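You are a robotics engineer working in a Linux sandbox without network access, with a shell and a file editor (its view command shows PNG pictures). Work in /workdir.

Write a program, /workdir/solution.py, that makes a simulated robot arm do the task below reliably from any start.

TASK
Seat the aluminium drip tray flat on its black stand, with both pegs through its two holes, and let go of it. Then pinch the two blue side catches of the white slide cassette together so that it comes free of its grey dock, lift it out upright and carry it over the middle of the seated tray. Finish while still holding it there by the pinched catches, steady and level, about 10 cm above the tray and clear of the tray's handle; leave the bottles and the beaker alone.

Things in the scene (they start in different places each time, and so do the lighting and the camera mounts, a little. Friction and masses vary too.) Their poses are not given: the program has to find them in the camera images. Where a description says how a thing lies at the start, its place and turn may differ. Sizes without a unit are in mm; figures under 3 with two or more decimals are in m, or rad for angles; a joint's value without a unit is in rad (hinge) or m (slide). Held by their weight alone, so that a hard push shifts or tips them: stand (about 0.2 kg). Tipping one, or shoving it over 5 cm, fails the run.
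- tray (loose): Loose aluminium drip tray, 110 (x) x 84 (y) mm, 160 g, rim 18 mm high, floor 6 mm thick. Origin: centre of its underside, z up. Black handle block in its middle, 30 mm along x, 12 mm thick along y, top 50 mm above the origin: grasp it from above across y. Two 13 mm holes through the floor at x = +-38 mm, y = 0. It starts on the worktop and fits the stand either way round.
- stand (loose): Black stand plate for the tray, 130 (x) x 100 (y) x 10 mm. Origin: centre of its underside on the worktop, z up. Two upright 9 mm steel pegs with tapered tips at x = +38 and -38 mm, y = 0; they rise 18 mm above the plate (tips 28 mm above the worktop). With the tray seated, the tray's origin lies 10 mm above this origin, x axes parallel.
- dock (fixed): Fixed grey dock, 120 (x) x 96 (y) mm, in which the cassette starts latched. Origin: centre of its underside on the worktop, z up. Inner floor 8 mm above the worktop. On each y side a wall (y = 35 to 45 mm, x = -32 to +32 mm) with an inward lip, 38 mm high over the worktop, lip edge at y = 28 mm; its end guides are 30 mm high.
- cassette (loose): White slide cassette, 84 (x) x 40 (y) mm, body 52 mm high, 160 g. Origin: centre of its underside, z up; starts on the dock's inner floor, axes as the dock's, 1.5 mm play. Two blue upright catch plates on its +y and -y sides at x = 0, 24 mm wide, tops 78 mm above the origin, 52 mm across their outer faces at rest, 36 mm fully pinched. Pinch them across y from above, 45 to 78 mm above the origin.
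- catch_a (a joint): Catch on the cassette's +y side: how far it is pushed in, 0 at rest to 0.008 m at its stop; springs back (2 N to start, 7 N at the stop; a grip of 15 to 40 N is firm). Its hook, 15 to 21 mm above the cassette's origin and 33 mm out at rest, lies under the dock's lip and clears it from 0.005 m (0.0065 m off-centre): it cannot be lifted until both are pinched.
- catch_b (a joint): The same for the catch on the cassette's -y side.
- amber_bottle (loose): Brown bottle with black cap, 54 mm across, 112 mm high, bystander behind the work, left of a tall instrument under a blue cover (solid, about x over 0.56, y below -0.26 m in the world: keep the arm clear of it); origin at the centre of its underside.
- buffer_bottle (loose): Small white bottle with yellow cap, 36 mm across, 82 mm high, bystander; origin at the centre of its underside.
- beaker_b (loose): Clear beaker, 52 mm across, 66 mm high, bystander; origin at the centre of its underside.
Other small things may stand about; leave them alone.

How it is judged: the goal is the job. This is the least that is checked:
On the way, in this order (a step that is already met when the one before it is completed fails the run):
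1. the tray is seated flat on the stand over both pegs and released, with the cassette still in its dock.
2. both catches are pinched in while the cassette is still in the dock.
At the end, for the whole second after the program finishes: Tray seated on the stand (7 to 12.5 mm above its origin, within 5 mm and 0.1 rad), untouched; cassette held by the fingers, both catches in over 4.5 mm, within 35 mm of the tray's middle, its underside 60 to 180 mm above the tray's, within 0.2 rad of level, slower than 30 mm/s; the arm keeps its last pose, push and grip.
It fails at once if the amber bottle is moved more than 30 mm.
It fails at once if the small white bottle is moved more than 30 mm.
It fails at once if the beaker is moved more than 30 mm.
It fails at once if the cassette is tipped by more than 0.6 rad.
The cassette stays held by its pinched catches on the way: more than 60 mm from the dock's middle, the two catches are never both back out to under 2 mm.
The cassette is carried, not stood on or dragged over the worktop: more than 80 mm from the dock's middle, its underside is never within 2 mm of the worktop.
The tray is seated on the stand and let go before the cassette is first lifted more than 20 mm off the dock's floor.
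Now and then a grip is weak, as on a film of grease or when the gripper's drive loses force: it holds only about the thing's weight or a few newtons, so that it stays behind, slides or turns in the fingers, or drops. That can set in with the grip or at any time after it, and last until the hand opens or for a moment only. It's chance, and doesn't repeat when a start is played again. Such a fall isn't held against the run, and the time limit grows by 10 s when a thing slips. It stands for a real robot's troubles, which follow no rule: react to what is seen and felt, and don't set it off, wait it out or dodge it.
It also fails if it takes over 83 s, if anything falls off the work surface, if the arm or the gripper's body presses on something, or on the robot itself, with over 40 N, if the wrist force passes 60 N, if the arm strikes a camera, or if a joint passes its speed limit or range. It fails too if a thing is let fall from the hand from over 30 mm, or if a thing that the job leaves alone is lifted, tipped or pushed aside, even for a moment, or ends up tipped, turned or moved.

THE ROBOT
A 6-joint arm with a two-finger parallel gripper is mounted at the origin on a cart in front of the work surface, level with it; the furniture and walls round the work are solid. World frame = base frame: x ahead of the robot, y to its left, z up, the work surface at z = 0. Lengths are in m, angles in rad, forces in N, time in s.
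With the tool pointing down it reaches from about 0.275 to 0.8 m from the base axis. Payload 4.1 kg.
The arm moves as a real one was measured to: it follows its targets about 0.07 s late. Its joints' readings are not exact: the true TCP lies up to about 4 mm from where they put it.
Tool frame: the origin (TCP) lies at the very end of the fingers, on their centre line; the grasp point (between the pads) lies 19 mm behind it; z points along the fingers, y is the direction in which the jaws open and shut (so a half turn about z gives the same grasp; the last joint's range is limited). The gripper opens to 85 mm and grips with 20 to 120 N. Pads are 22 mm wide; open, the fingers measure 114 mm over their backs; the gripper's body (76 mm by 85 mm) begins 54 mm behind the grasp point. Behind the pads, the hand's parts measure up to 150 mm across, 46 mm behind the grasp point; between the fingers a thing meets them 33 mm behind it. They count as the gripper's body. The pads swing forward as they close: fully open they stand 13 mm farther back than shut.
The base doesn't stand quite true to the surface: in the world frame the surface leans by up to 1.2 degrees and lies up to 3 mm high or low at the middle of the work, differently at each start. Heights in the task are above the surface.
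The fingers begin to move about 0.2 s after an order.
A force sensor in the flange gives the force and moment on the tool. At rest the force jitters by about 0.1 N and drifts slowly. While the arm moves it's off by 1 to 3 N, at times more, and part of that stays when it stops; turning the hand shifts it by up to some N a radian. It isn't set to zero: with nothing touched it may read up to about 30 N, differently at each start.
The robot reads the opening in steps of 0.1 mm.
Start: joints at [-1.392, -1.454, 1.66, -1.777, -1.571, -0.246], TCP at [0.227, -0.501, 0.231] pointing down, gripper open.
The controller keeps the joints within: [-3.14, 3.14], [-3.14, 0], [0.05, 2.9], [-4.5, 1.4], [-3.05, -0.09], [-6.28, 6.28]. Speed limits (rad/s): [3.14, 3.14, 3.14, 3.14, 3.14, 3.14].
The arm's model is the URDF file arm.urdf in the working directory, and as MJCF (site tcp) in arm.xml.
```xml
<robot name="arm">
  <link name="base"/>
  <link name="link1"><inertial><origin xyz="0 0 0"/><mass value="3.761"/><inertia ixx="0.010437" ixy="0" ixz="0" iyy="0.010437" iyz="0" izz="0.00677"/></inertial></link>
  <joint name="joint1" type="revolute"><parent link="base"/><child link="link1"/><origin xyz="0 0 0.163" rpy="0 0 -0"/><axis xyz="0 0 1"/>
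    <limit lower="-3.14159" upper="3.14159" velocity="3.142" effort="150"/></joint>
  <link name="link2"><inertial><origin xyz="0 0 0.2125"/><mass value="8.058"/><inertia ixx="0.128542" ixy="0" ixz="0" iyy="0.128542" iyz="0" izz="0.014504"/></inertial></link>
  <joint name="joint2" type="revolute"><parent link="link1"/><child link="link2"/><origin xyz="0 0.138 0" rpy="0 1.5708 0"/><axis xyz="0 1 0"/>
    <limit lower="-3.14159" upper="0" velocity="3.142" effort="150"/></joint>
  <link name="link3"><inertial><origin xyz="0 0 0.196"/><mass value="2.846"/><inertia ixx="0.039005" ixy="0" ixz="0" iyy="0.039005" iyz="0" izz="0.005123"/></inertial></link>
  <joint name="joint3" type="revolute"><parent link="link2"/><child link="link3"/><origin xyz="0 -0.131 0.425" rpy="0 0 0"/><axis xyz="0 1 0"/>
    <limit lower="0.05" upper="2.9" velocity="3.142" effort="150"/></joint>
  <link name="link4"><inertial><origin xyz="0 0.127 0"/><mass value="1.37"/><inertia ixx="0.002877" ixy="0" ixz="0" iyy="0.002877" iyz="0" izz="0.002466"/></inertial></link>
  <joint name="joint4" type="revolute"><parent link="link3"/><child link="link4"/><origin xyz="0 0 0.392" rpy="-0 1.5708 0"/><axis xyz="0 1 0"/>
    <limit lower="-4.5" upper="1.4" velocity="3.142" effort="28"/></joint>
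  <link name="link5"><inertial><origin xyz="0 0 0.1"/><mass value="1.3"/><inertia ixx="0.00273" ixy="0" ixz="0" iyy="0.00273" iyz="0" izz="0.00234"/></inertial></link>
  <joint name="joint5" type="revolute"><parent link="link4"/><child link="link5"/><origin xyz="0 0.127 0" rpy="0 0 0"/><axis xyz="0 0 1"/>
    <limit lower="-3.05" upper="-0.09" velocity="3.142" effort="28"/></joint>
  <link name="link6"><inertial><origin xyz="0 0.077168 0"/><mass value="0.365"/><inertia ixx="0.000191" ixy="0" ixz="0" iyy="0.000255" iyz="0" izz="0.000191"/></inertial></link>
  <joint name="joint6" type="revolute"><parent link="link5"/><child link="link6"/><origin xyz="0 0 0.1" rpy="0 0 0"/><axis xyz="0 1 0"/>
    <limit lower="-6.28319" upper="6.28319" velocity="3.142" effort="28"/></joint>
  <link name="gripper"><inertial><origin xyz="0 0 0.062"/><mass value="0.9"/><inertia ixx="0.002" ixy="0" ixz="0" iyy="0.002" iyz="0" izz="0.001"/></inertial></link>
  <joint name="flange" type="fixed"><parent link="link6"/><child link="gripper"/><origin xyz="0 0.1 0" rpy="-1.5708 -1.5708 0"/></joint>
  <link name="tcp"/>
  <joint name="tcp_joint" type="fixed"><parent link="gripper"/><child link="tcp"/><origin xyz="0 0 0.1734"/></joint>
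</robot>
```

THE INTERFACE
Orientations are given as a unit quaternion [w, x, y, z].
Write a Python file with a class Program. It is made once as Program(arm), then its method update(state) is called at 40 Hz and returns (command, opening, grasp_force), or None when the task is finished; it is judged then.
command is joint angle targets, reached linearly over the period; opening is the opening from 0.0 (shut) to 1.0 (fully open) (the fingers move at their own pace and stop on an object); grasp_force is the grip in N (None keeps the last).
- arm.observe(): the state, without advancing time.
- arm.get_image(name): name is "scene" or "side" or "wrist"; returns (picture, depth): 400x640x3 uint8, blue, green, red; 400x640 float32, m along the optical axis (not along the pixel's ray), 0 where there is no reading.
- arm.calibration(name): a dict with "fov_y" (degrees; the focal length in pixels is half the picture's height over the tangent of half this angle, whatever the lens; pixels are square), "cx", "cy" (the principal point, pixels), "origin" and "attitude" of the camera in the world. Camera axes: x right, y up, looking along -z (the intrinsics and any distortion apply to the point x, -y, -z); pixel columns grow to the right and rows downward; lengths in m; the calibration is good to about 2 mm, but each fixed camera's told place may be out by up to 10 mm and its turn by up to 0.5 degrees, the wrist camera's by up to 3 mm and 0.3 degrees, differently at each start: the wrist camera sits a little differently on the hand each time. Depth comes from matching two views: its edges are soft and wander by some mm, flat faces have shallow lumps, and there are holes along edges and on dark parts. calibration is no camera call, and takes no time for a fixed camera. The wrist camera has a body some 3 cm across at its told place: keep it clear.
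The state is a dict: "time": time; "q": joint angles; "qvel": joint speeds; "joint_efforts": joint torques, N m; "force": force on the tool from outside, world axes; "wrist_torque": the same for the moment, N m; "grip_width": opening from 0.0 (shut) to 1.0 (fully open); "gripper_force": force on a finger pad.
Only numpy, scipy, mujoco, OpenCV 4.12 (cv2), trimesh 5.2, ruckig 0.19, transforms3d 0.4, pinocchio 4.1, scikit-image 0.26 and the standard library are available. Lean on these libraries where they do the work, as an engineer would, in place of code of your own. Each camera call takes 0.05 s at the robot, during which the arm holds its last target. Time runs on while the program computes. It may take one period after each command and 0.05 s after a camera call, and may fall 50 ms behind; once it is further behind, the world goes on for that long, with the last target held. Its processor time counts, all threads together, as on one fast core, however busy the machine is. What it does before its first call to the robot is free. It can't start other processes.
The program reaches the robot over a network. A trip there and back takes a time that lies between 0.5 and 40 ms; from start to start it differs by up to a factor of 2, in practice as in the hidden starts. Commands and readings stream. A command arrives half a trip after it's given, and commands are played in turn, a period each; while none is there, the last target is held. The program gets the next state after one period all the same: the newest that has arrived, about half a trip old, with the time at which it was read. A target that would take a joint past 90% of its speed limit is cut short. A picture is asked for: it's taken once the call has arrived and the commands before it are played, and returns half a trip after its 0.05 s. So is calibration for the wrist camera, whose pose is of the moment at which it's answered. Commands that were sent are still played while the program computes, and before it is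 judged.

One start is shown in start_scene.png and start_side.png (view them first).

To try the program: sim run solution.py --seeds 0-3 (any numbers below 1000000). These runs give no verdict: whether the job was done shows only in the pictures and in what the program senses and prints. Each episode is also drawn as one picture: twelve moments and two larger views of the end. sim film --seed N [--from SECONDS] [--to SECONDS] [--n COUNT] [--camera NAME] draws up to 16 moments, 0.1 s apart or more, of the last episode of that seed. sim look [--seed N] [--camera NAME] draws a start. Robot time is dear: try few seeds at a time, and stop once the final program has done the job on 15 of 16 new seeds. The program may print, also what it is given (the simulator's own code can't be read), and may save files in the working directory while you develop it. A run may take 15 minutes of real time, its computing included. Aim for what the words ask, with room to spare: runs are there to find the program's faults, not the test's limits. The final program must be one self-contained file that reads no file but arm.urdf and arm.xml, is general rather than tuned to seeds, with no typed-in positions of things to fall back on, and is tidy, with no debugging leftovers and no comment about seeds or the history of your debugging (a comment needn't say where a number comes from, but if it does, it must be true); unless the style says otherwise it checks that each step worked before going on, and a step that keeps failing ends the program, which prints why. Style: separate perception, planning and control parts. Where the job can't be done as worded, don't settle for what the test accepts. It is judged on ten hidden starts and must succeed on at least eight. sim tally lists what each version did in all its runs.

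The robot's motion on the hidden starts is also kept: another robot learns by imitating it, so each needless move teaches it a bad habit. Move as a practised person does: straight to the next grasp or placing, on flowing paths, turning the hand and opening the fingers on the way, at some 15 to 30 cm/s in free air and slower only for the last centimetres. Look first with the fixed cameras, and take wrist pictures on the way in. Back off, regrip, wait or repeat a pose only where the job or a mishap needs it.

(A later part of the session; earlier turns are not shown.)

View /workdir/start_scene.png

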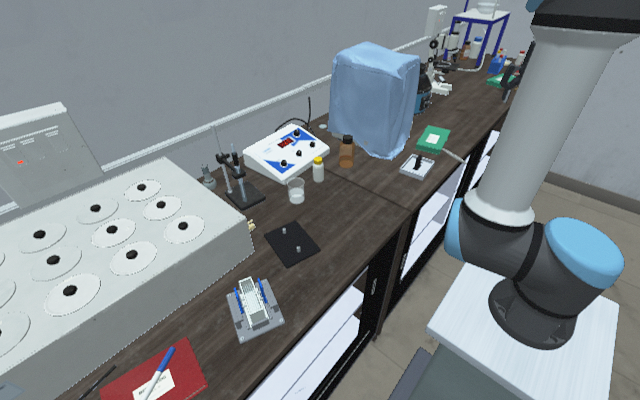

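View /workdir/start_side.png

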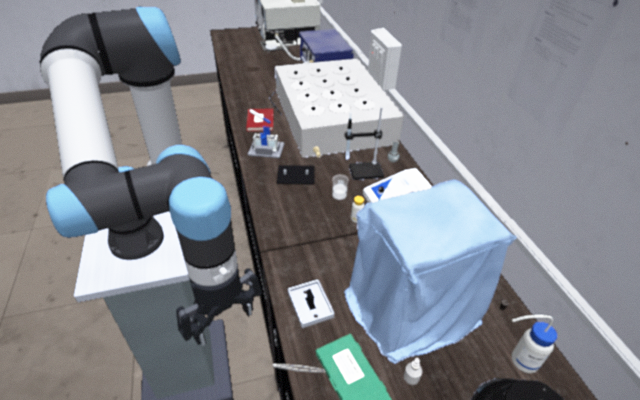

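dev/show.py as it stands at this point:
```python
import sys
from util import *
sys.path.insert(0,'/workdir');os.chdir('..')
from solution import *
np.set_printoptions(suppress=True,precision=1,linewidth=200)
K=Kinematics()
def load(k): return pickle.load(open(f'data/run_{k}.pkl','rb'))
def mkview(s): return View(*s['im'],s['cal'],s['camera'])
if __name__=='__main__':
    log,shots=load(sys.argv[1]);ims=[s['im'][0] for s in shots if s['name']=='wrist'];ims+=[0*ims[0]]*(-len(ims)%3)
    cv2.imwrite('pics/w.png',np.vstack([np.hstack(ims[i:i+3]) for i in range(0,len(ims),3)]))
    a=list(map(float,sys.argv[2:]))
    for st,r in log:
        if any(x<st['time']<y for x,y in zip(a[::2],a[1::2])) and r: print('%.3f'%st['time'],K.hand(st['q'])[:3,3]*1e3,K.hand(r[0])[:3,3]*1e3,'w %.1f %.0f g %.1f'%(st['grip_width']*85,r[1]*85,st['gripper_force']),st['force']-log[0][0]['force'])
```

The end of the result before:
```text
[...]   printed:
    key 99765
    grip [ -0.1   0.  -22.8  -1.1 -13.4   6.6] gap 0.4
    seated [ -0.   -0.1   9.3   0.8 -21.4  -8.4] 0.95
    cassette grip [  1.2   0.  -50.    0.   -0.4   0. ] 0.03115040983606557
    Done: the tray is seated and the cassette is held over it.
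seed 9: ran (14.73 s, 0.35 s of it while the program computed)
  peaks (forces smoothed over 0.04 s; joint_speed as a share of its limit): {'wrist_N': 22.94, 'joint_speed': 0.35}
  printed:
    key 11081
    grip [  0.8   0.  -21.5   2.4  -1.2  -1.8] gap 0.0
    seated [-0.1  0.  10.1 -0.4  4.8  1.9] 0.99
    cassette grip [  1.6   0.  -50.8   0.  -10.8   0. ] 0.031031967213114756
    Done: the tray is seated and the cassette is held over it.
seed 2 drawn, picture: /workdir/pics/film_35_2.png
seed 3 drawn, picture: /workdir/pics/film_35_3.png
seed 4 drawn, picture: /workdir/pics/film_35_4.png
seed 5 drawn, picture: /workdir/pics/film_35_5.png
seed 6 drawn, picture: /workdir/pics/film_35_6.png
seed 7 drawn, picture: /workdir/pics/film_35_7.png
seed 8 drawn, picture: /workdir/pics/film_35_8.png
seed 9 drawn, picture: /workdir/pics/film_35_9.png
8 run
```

```bash
cd /workdir/dev; python show.py 01327 4.8 5.6| cut -c1-120; cat > prof.py <<'E'
from show import *
rows=[]
for k in sys.argv[1:]:
    log,shots=load(k);t=np.array([s['time'] for s,_ in log]);H=np.array([vector(K.hand(s['q'])) for s,_ in log]);H[:,3]=np.unwrap(H[:,3])
    u=np.r_[True,np.diff(t)>0];F=np.array([s['force'] for s,_ in log])[u];W=np.array([s['grip_width'] for s,_ in log])[u];t=t[u];H=H[u]
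    v=np.linalg.norm(np.gradient(H[:,:3],t,axis=0),axis=1);im=np.full((260,1800,3),255,np.uint8)
    def pl(x,y,c): cv2.polylines(im,[np.c_[x,y].astype(np.int32)],False,c,1,cv2.LINE_AA)
    X=t*1300/max(18,t[-1])
    for y in(0,.1,.2,.3): pl([0,1300],[250-y*700]*2,(220,220,220))
    pl(X,250-v*700,(0,0,255));pl(X,250-H[:,2]*700,(255,0,0));pl(X,130-H[:,3]*30,(0,160,0));pl(X,250-W*60,(0,0,0));pl(X,130-(F[:,2]-F[0,2])*3,(200,0,200))
    pl(1550-H[:,1]*450,330-H[:,0]*450,(0,0,0));cv2.putText(im,k,(5,15),0,.5,(0,0,0));rows.append(im)
cv2.imwrite('pics/p.png',np.vstack(rows))
E
python prof.py 00291 01327 26158 15505 35861 88515
```

View /workdir/pics/w.png

View /workdir/pics/p.png

```text
4.808 [461.5 246.7  23.4] [461.6 246.8  22.7] w 42.0 0 g 0.0 [ 0.  -0.4 -0.7]
4.833 [461.5 246.7  23. ] [461.6 246.8  22.7] w 42.0 0 g 0.0 [-0.2  0.1 -0.4]
4.858 [461.5 246.7  22.8] [461.6 246.8  22.7] w 42.0 0 g 0.0 [-0.  -0.3 -0. ]
4.883 [461.5 246.7  22.6] [461.6 246.8  22.7] w 40.6 0 g 0.0 [-0.2 -0.5  0.1]
4.908 [461.5 246.7  22.6] [461.6 246.8  22.7] w 37.3 0 g 0.0 [-0.3 -0.3 -0.1]
4.933 [461.5 246.7  22.6] [461.6 246.8  22.7] w 33.8 0 g 0.0 [-0.1 -0.5 -0.2]
4.958 [461.6 246.7  22.6] [461.6 246.8  22.7] w 30.0 0 g 0.0 [-0.2 -0.6 -0.1]
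4.983 [461.6 246.7  22.6] [461.6 246.8  22.7] w 26.3 0 g 0.0 [-0.4 -0.4 -0.3]
5.008 [461.6 246.7  22.6] [461.6 246.8  22.7] w 22.6 0 g 0.0 [-0.3 -0.6 -0.1]
5.033 [461.6 246.8  22.7] [461.6 246.8  22.7] w 18.8 0 g 0.0 [-0.1 -0.5 -0.3]
5.058 [461.6 246.7  22.7] [461.6 246.8  22.7] w 15.0 0 g 0.0 [-0.2 -0.6 -0.1]
5.083 [461.6 246.7  22.7] [461.6 246.8  22.7] w 11.5 0 g 20.2 [-8.1 -1.4 18.4]
5.108 [461.7 246.8  22.8] [461.6 246.8  22.7] w 11.5 0 g 28.2 [ 0.2 -1.2  0.1]
5.133 [461.7 246.8  22.8] [461.6 246.8  22.7] w 11.5 0 g 28.2 [ 0.5 -0.8  1.1]
5.158 [461.7 246.8  22.8] [461.6 246.8  22.8] w 11.5 0 g 28.2 [ 0.3 -0.8  1. ]
5.183 [461.7 246.8  22.8] [461.6 246.8  23. ] w 11.5 0 g 28.2 [ 0.4 -0.5  0.8]
5.208 [461.7 246.8  22.8] [461.6 246.8  23.4] w 11.5 0 g 28.2 [ 0.2 -0.7  0.1]
5.233 [461.6 246.8  22.8] [461.6 246.8  24.2] w 11.5 0 g 28.0 [ 0.3 -0.7 -1.1]
5.258 [461.5 246.7  22.9] [461.5 246.8  25.3] w 11.5 0 g 27.9 [ 0.2 -0.8 -2.2]
5.283 [461.4 246.7  23.2] [461.5 246.8  26.9] w 11.5 0 g 27.9 [ 0.2 -0.7 -3. ]
5.308 [461.4 246.7  23.7] [461.4 246.7  28.9] w 11.5 0 g 27.9 [ 0.6 -0.8 -2.7]
5.333 [461.3 246.7  24.6] [461.4 246.6  31.4] w 11.5 0 g 27.9 [ 0.5 -0.8 -2.9]
5.358 [461.2 246.7  25.8] [461.3 246.3  34.3] w 11.5 0 g 27.9 [ 0.7 -1.  -3. ]
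5.383 [461.2 246.6  27.5] [461.3 245.8  37.6] w 11.5 0 g 27.9 [ 1.1 -1.6 -3. ]
5.408 [461.1 246.5  29.6] [461.3 244.8  41.2] w 11.5 0 g 27.9 [ 0.4 -1.4 -3. ]
5.433 [461.  246.3  32.2] [461.3 243.3  45.1] w 11.5 0 g 27.9 [ 0.6 -0.4 -2.8]
5.458 [461.  245.9  35.2] [461.3 241.2  49.2] w 11.5 0 g 27.9 [ 0.5 -0.2 -2.7]
5.483 [461.  245.1  38.5] [461.3 238.6  53.5] w 11.5 0 g 27.9 [-0.1 -0.5 -3. ]
5.508 [461.  244.   42.2] [461.4 235.4  57.9] w 11.5 0 g 27.9 [ 0.1  0.1 -4.7]
5.533 [461.  242.3  46.2] [461.5 231.7  62.5] w 11.5 0 g 27.9 [-0.   0.6 -3.1]
5.558 [461.  240.1  50.3] [461.6 227.6  67.2] w 11.5 0 g 27.9 [ 1.7 -0.2 -3.2]
5.583 [461.1 237.3  54.7] [461.7 223.2  71.9] w 11.5 0 g 27.9 [ 0.7 -0.  -3.2]
```

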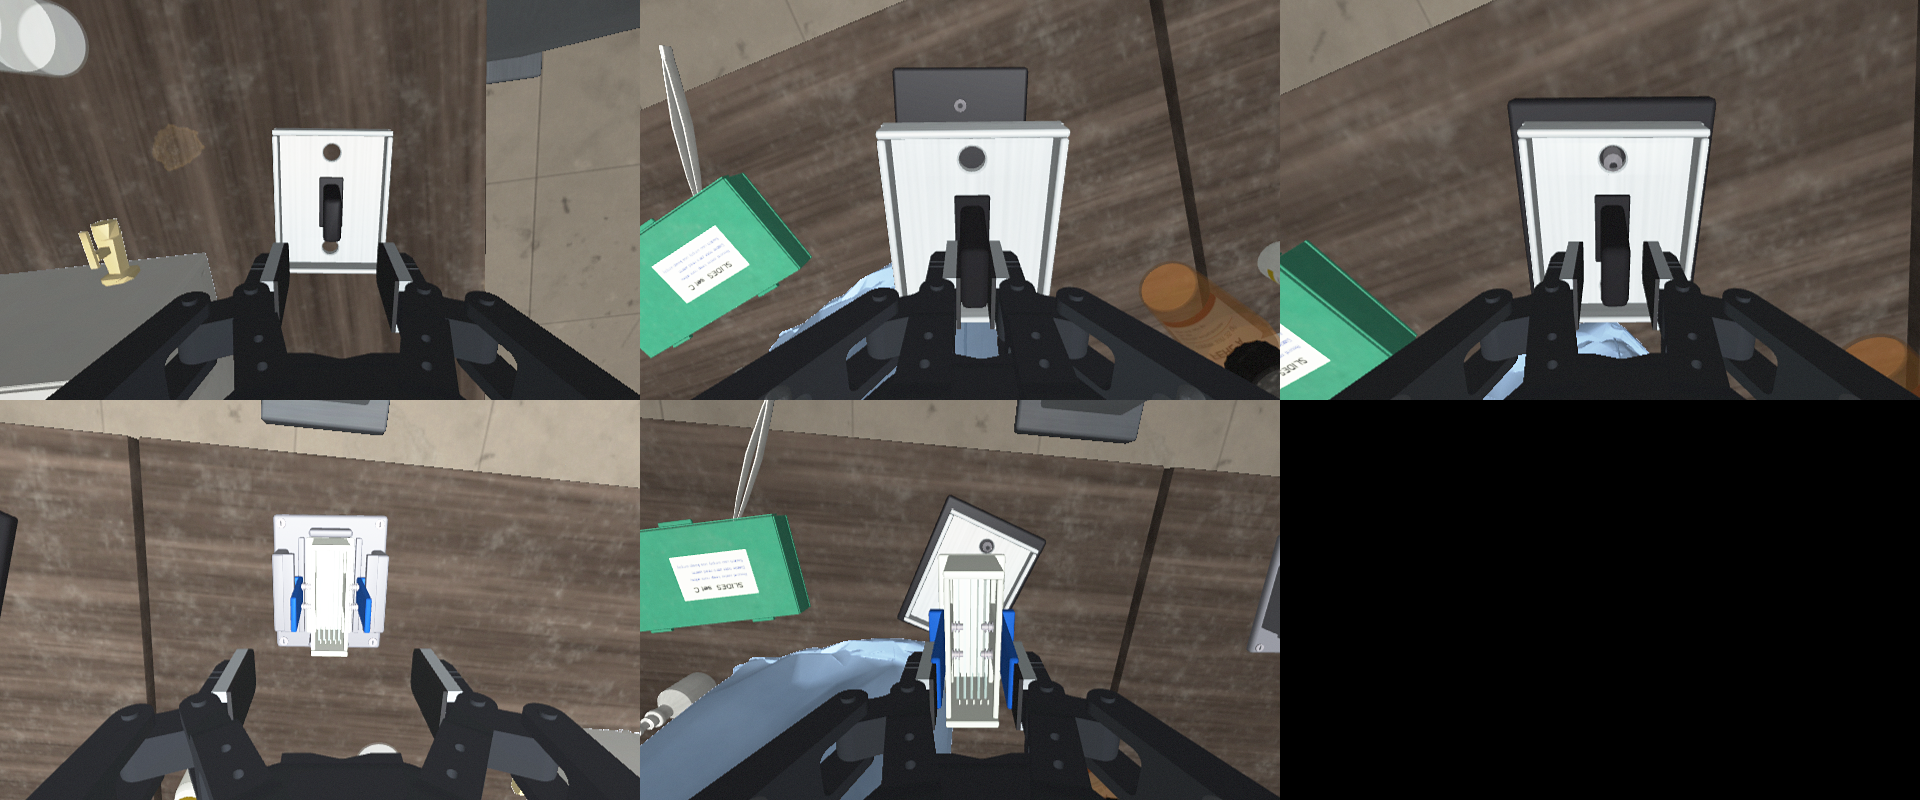

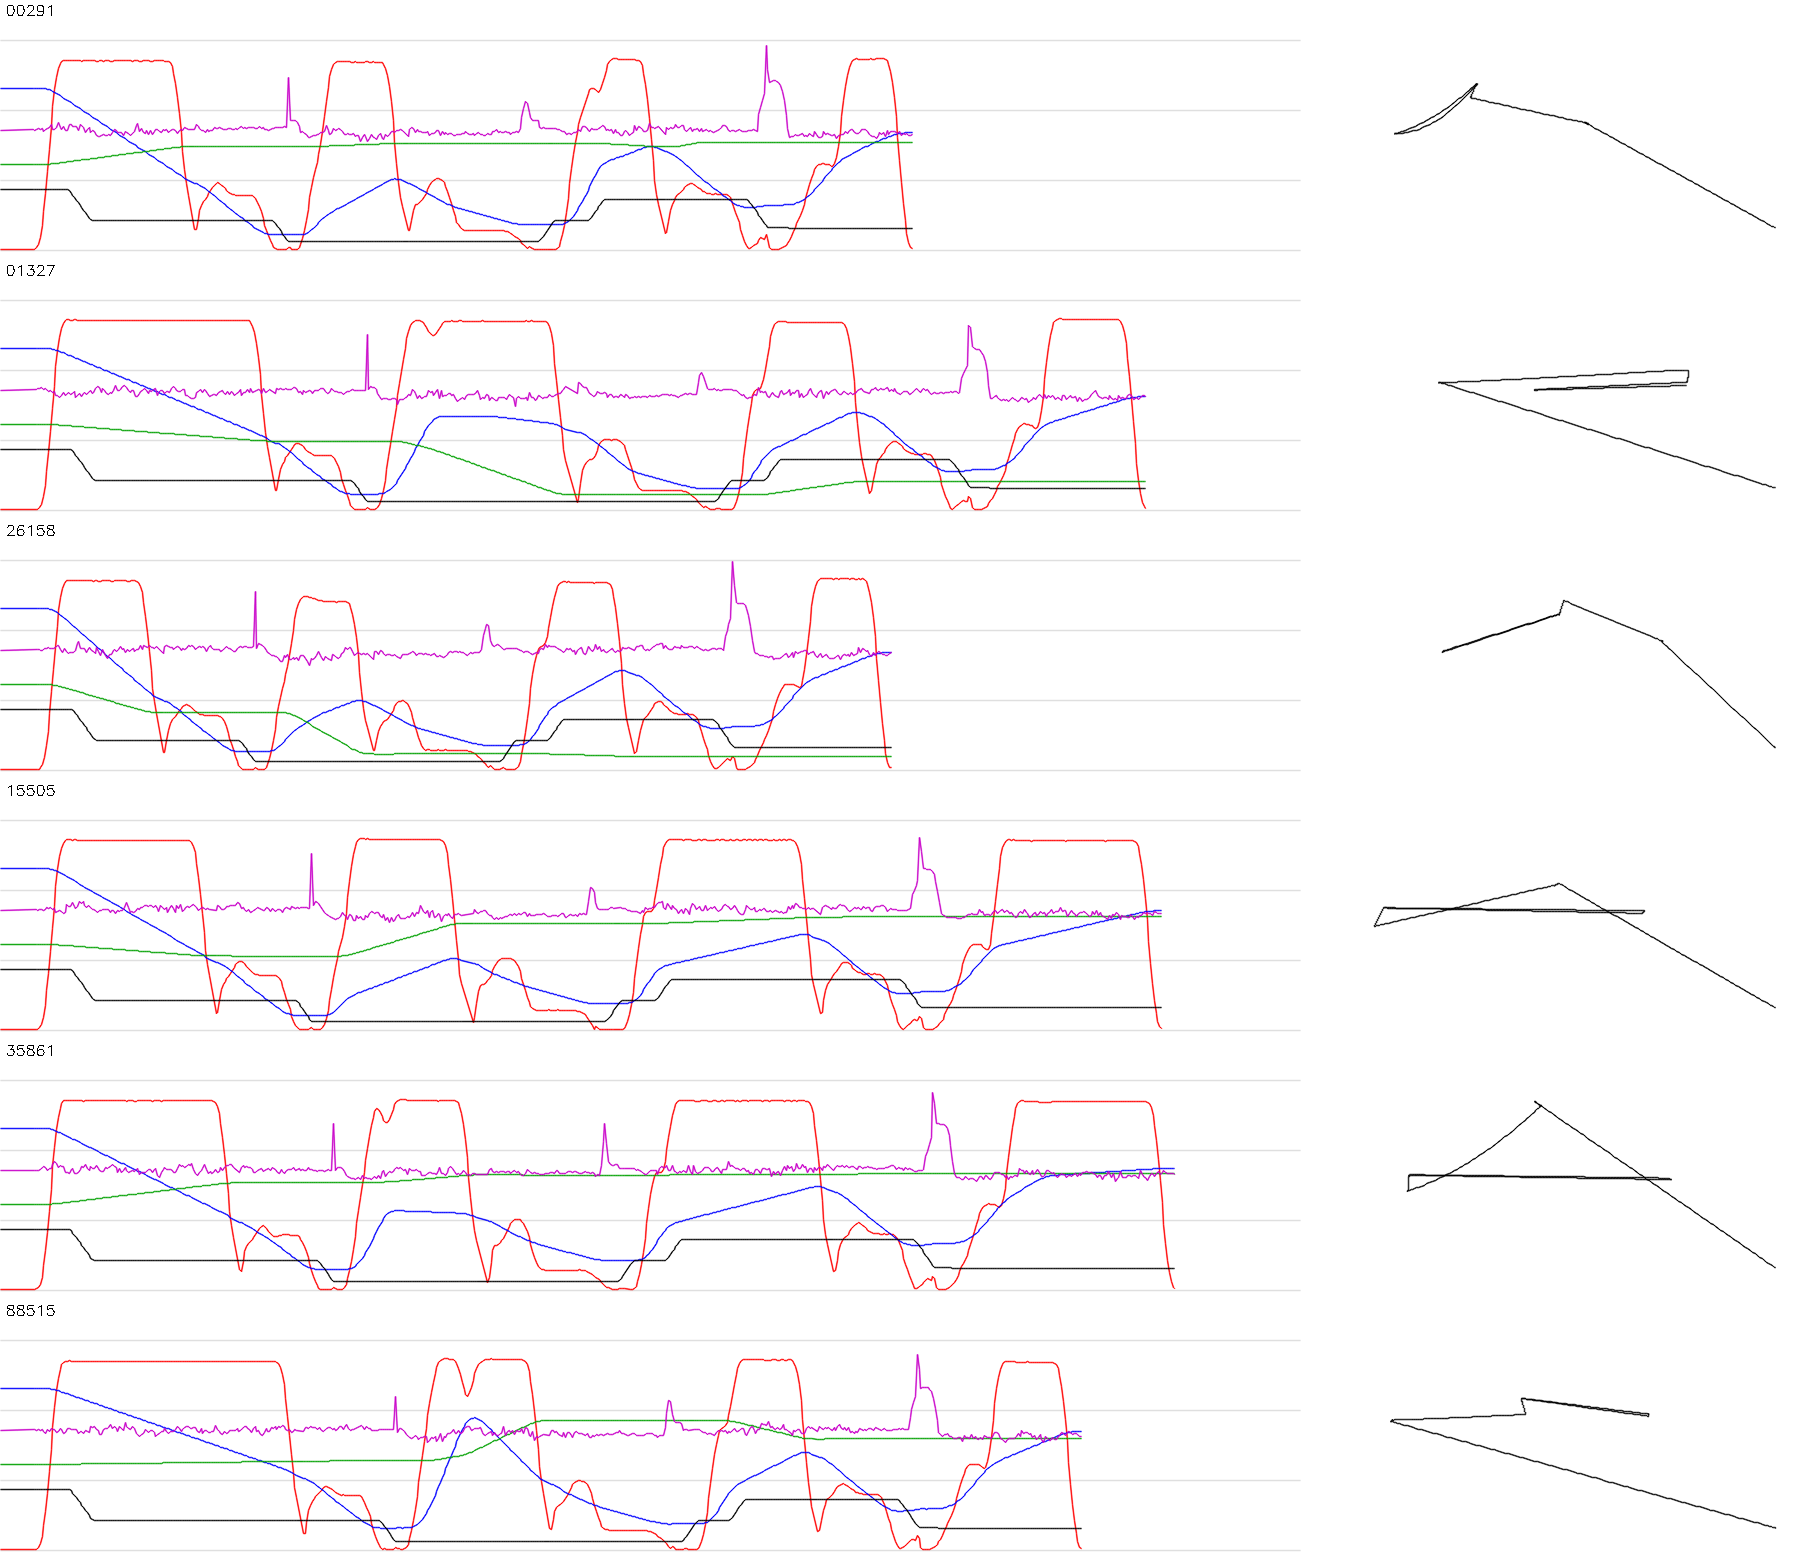

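```bash
cd /workdir/dev; python show.py 01327 7.5 8.7| cut -c1-120; cat > t5.py <<'E'
from show import *
log,shots=load('01327');s=shots[3];print(vector(s['hand'])*1e3)
print(transform(s['hand'],points_mm([-55,55],[-42,42],[-22]))*1e3)
for s in shots[:2]:
    v=View(*s['im'],s['cal'],camera_pose(s['cal']));v.level();P=obstacle_points(v);P=P[(P[:,1]<-.22)&(P[:,1]>-.42)&(P[:,0]>.5)&(P[:,0]<.59)];print(s['name'],(P[np.argsort(P[:,0])][:14]*1e3).round().tolist())
E
python t5.py
```

```text
7.508 [ 486.  -244.   125.4] [ 487.3 -268.8  124.3] w 11.5 0 g 27.9 [ 1.2 -2.  -2.9]
7.533 [ 486.3 -250.7  125.1] [ 487.7 -275.4  124. ] w 11.5 0 g 27.9 [ 2.3 -3.2 -2.3]
7.558 [ 486.7 -257.4  124.7] [ 488.1 -281.7  123.6] w 11.5 0 g 27.9 [ 0.8 -3.6 -2.6]
7.583 [ 487.1 -264.1  124.4] [ 488.4 -287.6  123.1] w 11.5 0 g 27.9 [-0.7 -3.  -2.6]
7.608 [ 487.5 -270.8  124.1] [ 488.7 -292.9  122.5] w 11.5 0 g 27.9 [-1.9 -2.4 -1.5]
7.633 [ 487.8 -277.2  123.7] [ 489.  -297.5  121.7] w 11.5 0 g 27.9 [-0.5 -2.3 -2.2]
7.658 [ 488.2 -283.3  123.3] [ 489.2 -301.2  120.8] w 11.5 0 g 27.9 [-2.  -4.2 -2.1]
7.683 [ 488.2 -288.8  122.6] [ 489.4 -304.2  119.7] w 11.5 0 g 28.0 [-15.4   2.   -1.8]
7.708 [ 487.9 -293.6  121.6] [ 489.5 -306.3  118.5] w 11.5 0 g 28.0 [-14.6   1.9  -1.7]
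7.733 [ 487.9 -297.8  120.6] [ 489.6 -307.7  117.1] w 11.5 0 g 28.1 [-14.2   1.1  -1.1]
7.758 [ 488.  -301.3  119.5] [ 489.7 -308.6  115.6] w 11.5 0 g 28.2 [-15.1   2.2  -1.1]
7.783 [ 488.1 -304.   118.3] [ 489.8 -309.   113.9] w 11.5 0 g 28.5 [-15.2   1.4  -0.1]
7.808 [ 488.3 -306.   117. ] [ 489.8 -309.1  112.3] w 11.5 0 g 28.7 [-14.8   0.2   0.2]
7.833 [ 488.3 -307.3  115.6] [ 489.9 -309.2  110.6] w 11.5 0 g 29.2 [-15.7   1.8   1.2]
7.992 [ 488.5 -308.6  111.2] [ 489.9 -309.2  108.9] w 11.5 0 g 28.4 [-12.6   2.   -1.2]
8.017 [ 488.6 -308.7  111.1] [ 489.8 -309.2  107.2] w 11.5 0 g 28.8 [-14.9   2.    2.6]
8.042 [ 488.7 -308.8  110.4] [ 489.7 -309.1  105.4] w 11.5 0 g 29.0 [-15.7   2.7   2.3]
8.067 [ 488.7 -308.8  109.2] [ 489.4 -309.1  103.6] w 11.5 0 g 28.9 [-15.2   2.2   1.3]
8.092 [ 488.7 -308.8  107.6] [ 489.1 -309.   101.8] w 11.5 0 g 28.8 [-14.5   2.1   0.8]
8.117 [ 488.6 -308.7  106. ] [ 488.5 -309.    99.9] w 11.5 0 g 28.7 [-13.3   0.9   0.9]
8.142 [ 488.5 -308.7  104.2] [ 487.8 -308.9   98. ] w 11.5 0 g 28.5 [-12.    1.1  -0.6]
8.167 [ 488.3 -308.7  102.4] [ 486.9 -308.7   96. ] w 11.5 0 g 28.3 [-9.1 -0.1 -1.1]
8.192 [ 488.  -308.7  100.7] [ 485.9 -308.6   94. ] w 11.5 0 g 28.0 [-6.5 -1.8 -1.4]
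8.217 [ 487.7 -308.7   98.9] [ 484.7 -308.4   91.9] w 11.5 0 g 27.9 [-3.6 -1.8 -2.2]
8.242 [ 487.2 -308.7   97.1] [ 483.5 -308.3   89.8] w 11.5 0 g 27.8 [-0.2 -2.9 -1.8]
8.267 [ 486.4 -308.6   95.1] [ 482.2 -308.1   87.7] w 11.5 0 g 27.8 [-0.3 -2.5 -0.5]
8.292 [ 485.5 -308.5   93.1] [ 480.9 -307.9   85.6] w 11.5 0 g 27.8 [-0.7 -2.6 -0.8]
8.317 [ 484.3 -308.3   91.1] [ 479.6 -307.7   83.4] w 11.5 0 g 27.8 [-0.5 -3.6 -1. ]
8.342 [ 483.1 -308.2   89. ] [ 478.2 -307.5   81.3] w 11.5 0 g 27.8 [-0.8 -3.8 -1.2]
8.367 [ 481.8 -308.    86.8] [ 476.9 -307.3   79.2] w 11.5 0 g 27.8 [-0.9 -3.2 -1. ]
8.392 [ 480.4 -307.8   84.7] [ 475.6 -307.2   77.1] w 11.5 0 g 27.8 [-1.5 -4.4 -1. ]
8.417 [ 479.1 -307.6   82.6] [ 474.3 -307.    74.9] w 11.5 0 g 27.8 [-1.1 -3.7 -2.4]
8.442 [ 477.8 -307.4   80.4] [ 473.  -306.8   72.8] w 11.5 0 g 27.8 [-0.8 -2.7 -1.6]
8.467 [ 476.5 -307.2   78.3] [ 471.6 -306.6   70.7] w 11.5 0 g 27.8 [-0.5 -2.7 -1.7]
8.492 [ 475.1 -307.    76.2] [ 470.3 -306.4   68.6] w 11.5 0 g 27.8 [-0.7 -3.3 -2.5]
8.517 [ 473.8 -306.9   74.1] [ 469.  -306.2   66.5] w 11.5 0 g 27.8 [ 0.8 -2.8 -2. ]
8.542 [ 472.5 -306.7   72. ] [ 467.8 -306.1   64.4] w 11.5 0 g 27.8 [-0.  -3.2 -2.2]
8.567 [ 471.2 -306.5   69.8] [ 466.7 -305.9   62.5] w 11.5 0 g 27.8 [ 0.6 -2.  -2.4]
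8.592 [ 469.9 -306.3   67.7] [ 465.6 -305.8   60.7] w 11.5 0 g 27.8 [-0.3 -2.5 -1.6]
8.617 [ 468.6 -306.1   65.7] [ 464.7 -305.6   59. ] w 11.5 0 g 27.8 [-1.2 -2.8 -1.9]
8.642 [ 467.4 -305.9   63.7] [ 464.  -305.5   57.5] w 11.5 0 g 27.8 [-1.1 -2.  -2.3]
8.667 [ 466.3 -305.8   61.8] [ 463.4 -305.5   56.1] w 11.5 0 g 27.8 [-1.4 -2.3 -1.6]
8.692 [ 465.2 -305.6   60. ] [ 463.  -305.4   55. ] w 11.5 0 g 27.8 [-1.3 -2.3 -1.7]
[ 491.  -307.6  115.3 2800.4   -4.6   -0.3]
[[ 556.8 -286.4   93.1]
 [ 528.7 -365.6   93.1]
 [ 453.1 -249.6   93.6]
 [ 425.  -328.8   93.6]]
scene [[546.0, -354.0, 274.0], [548.0, -343.0, 280.0], [548.0, -336.0, 281.0], [548.0, -316.0, 35.0], [549.0, -362.0, 265.0], [549.0, -371.0, 231.0], [549.0, -325.0, 287.0], [555.0, -340.0, 287.0], [557.0, -319.0, 292.0], [558.0, -367.0, 277.0], [559.0, -326.0, 296.0], [559.0, -372.0, 281.0], [559.0, -417.0, 144.0], [560.0, -355.0, 283.0]]
side [[501.0, -312.0, 16.0], [509.0, -322.0, 18.0], [533.0, -364.0, 15.0], [539.0, -352.0, 18.0], [548.0, -342.0, 283.0], [549.0, -330.0, 274.0], [549.0, -372.0, 232.0], [549.0, -339.0, 282.0], [549.0, -353.0, 254.0], [550.0, -419.0, 20.0], [550.0, -384.0, 16.0], [550.0, -361.0, 240.0], [553.0, -314.0, 259.0], [557.0, -310.0, 260.0]]
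```

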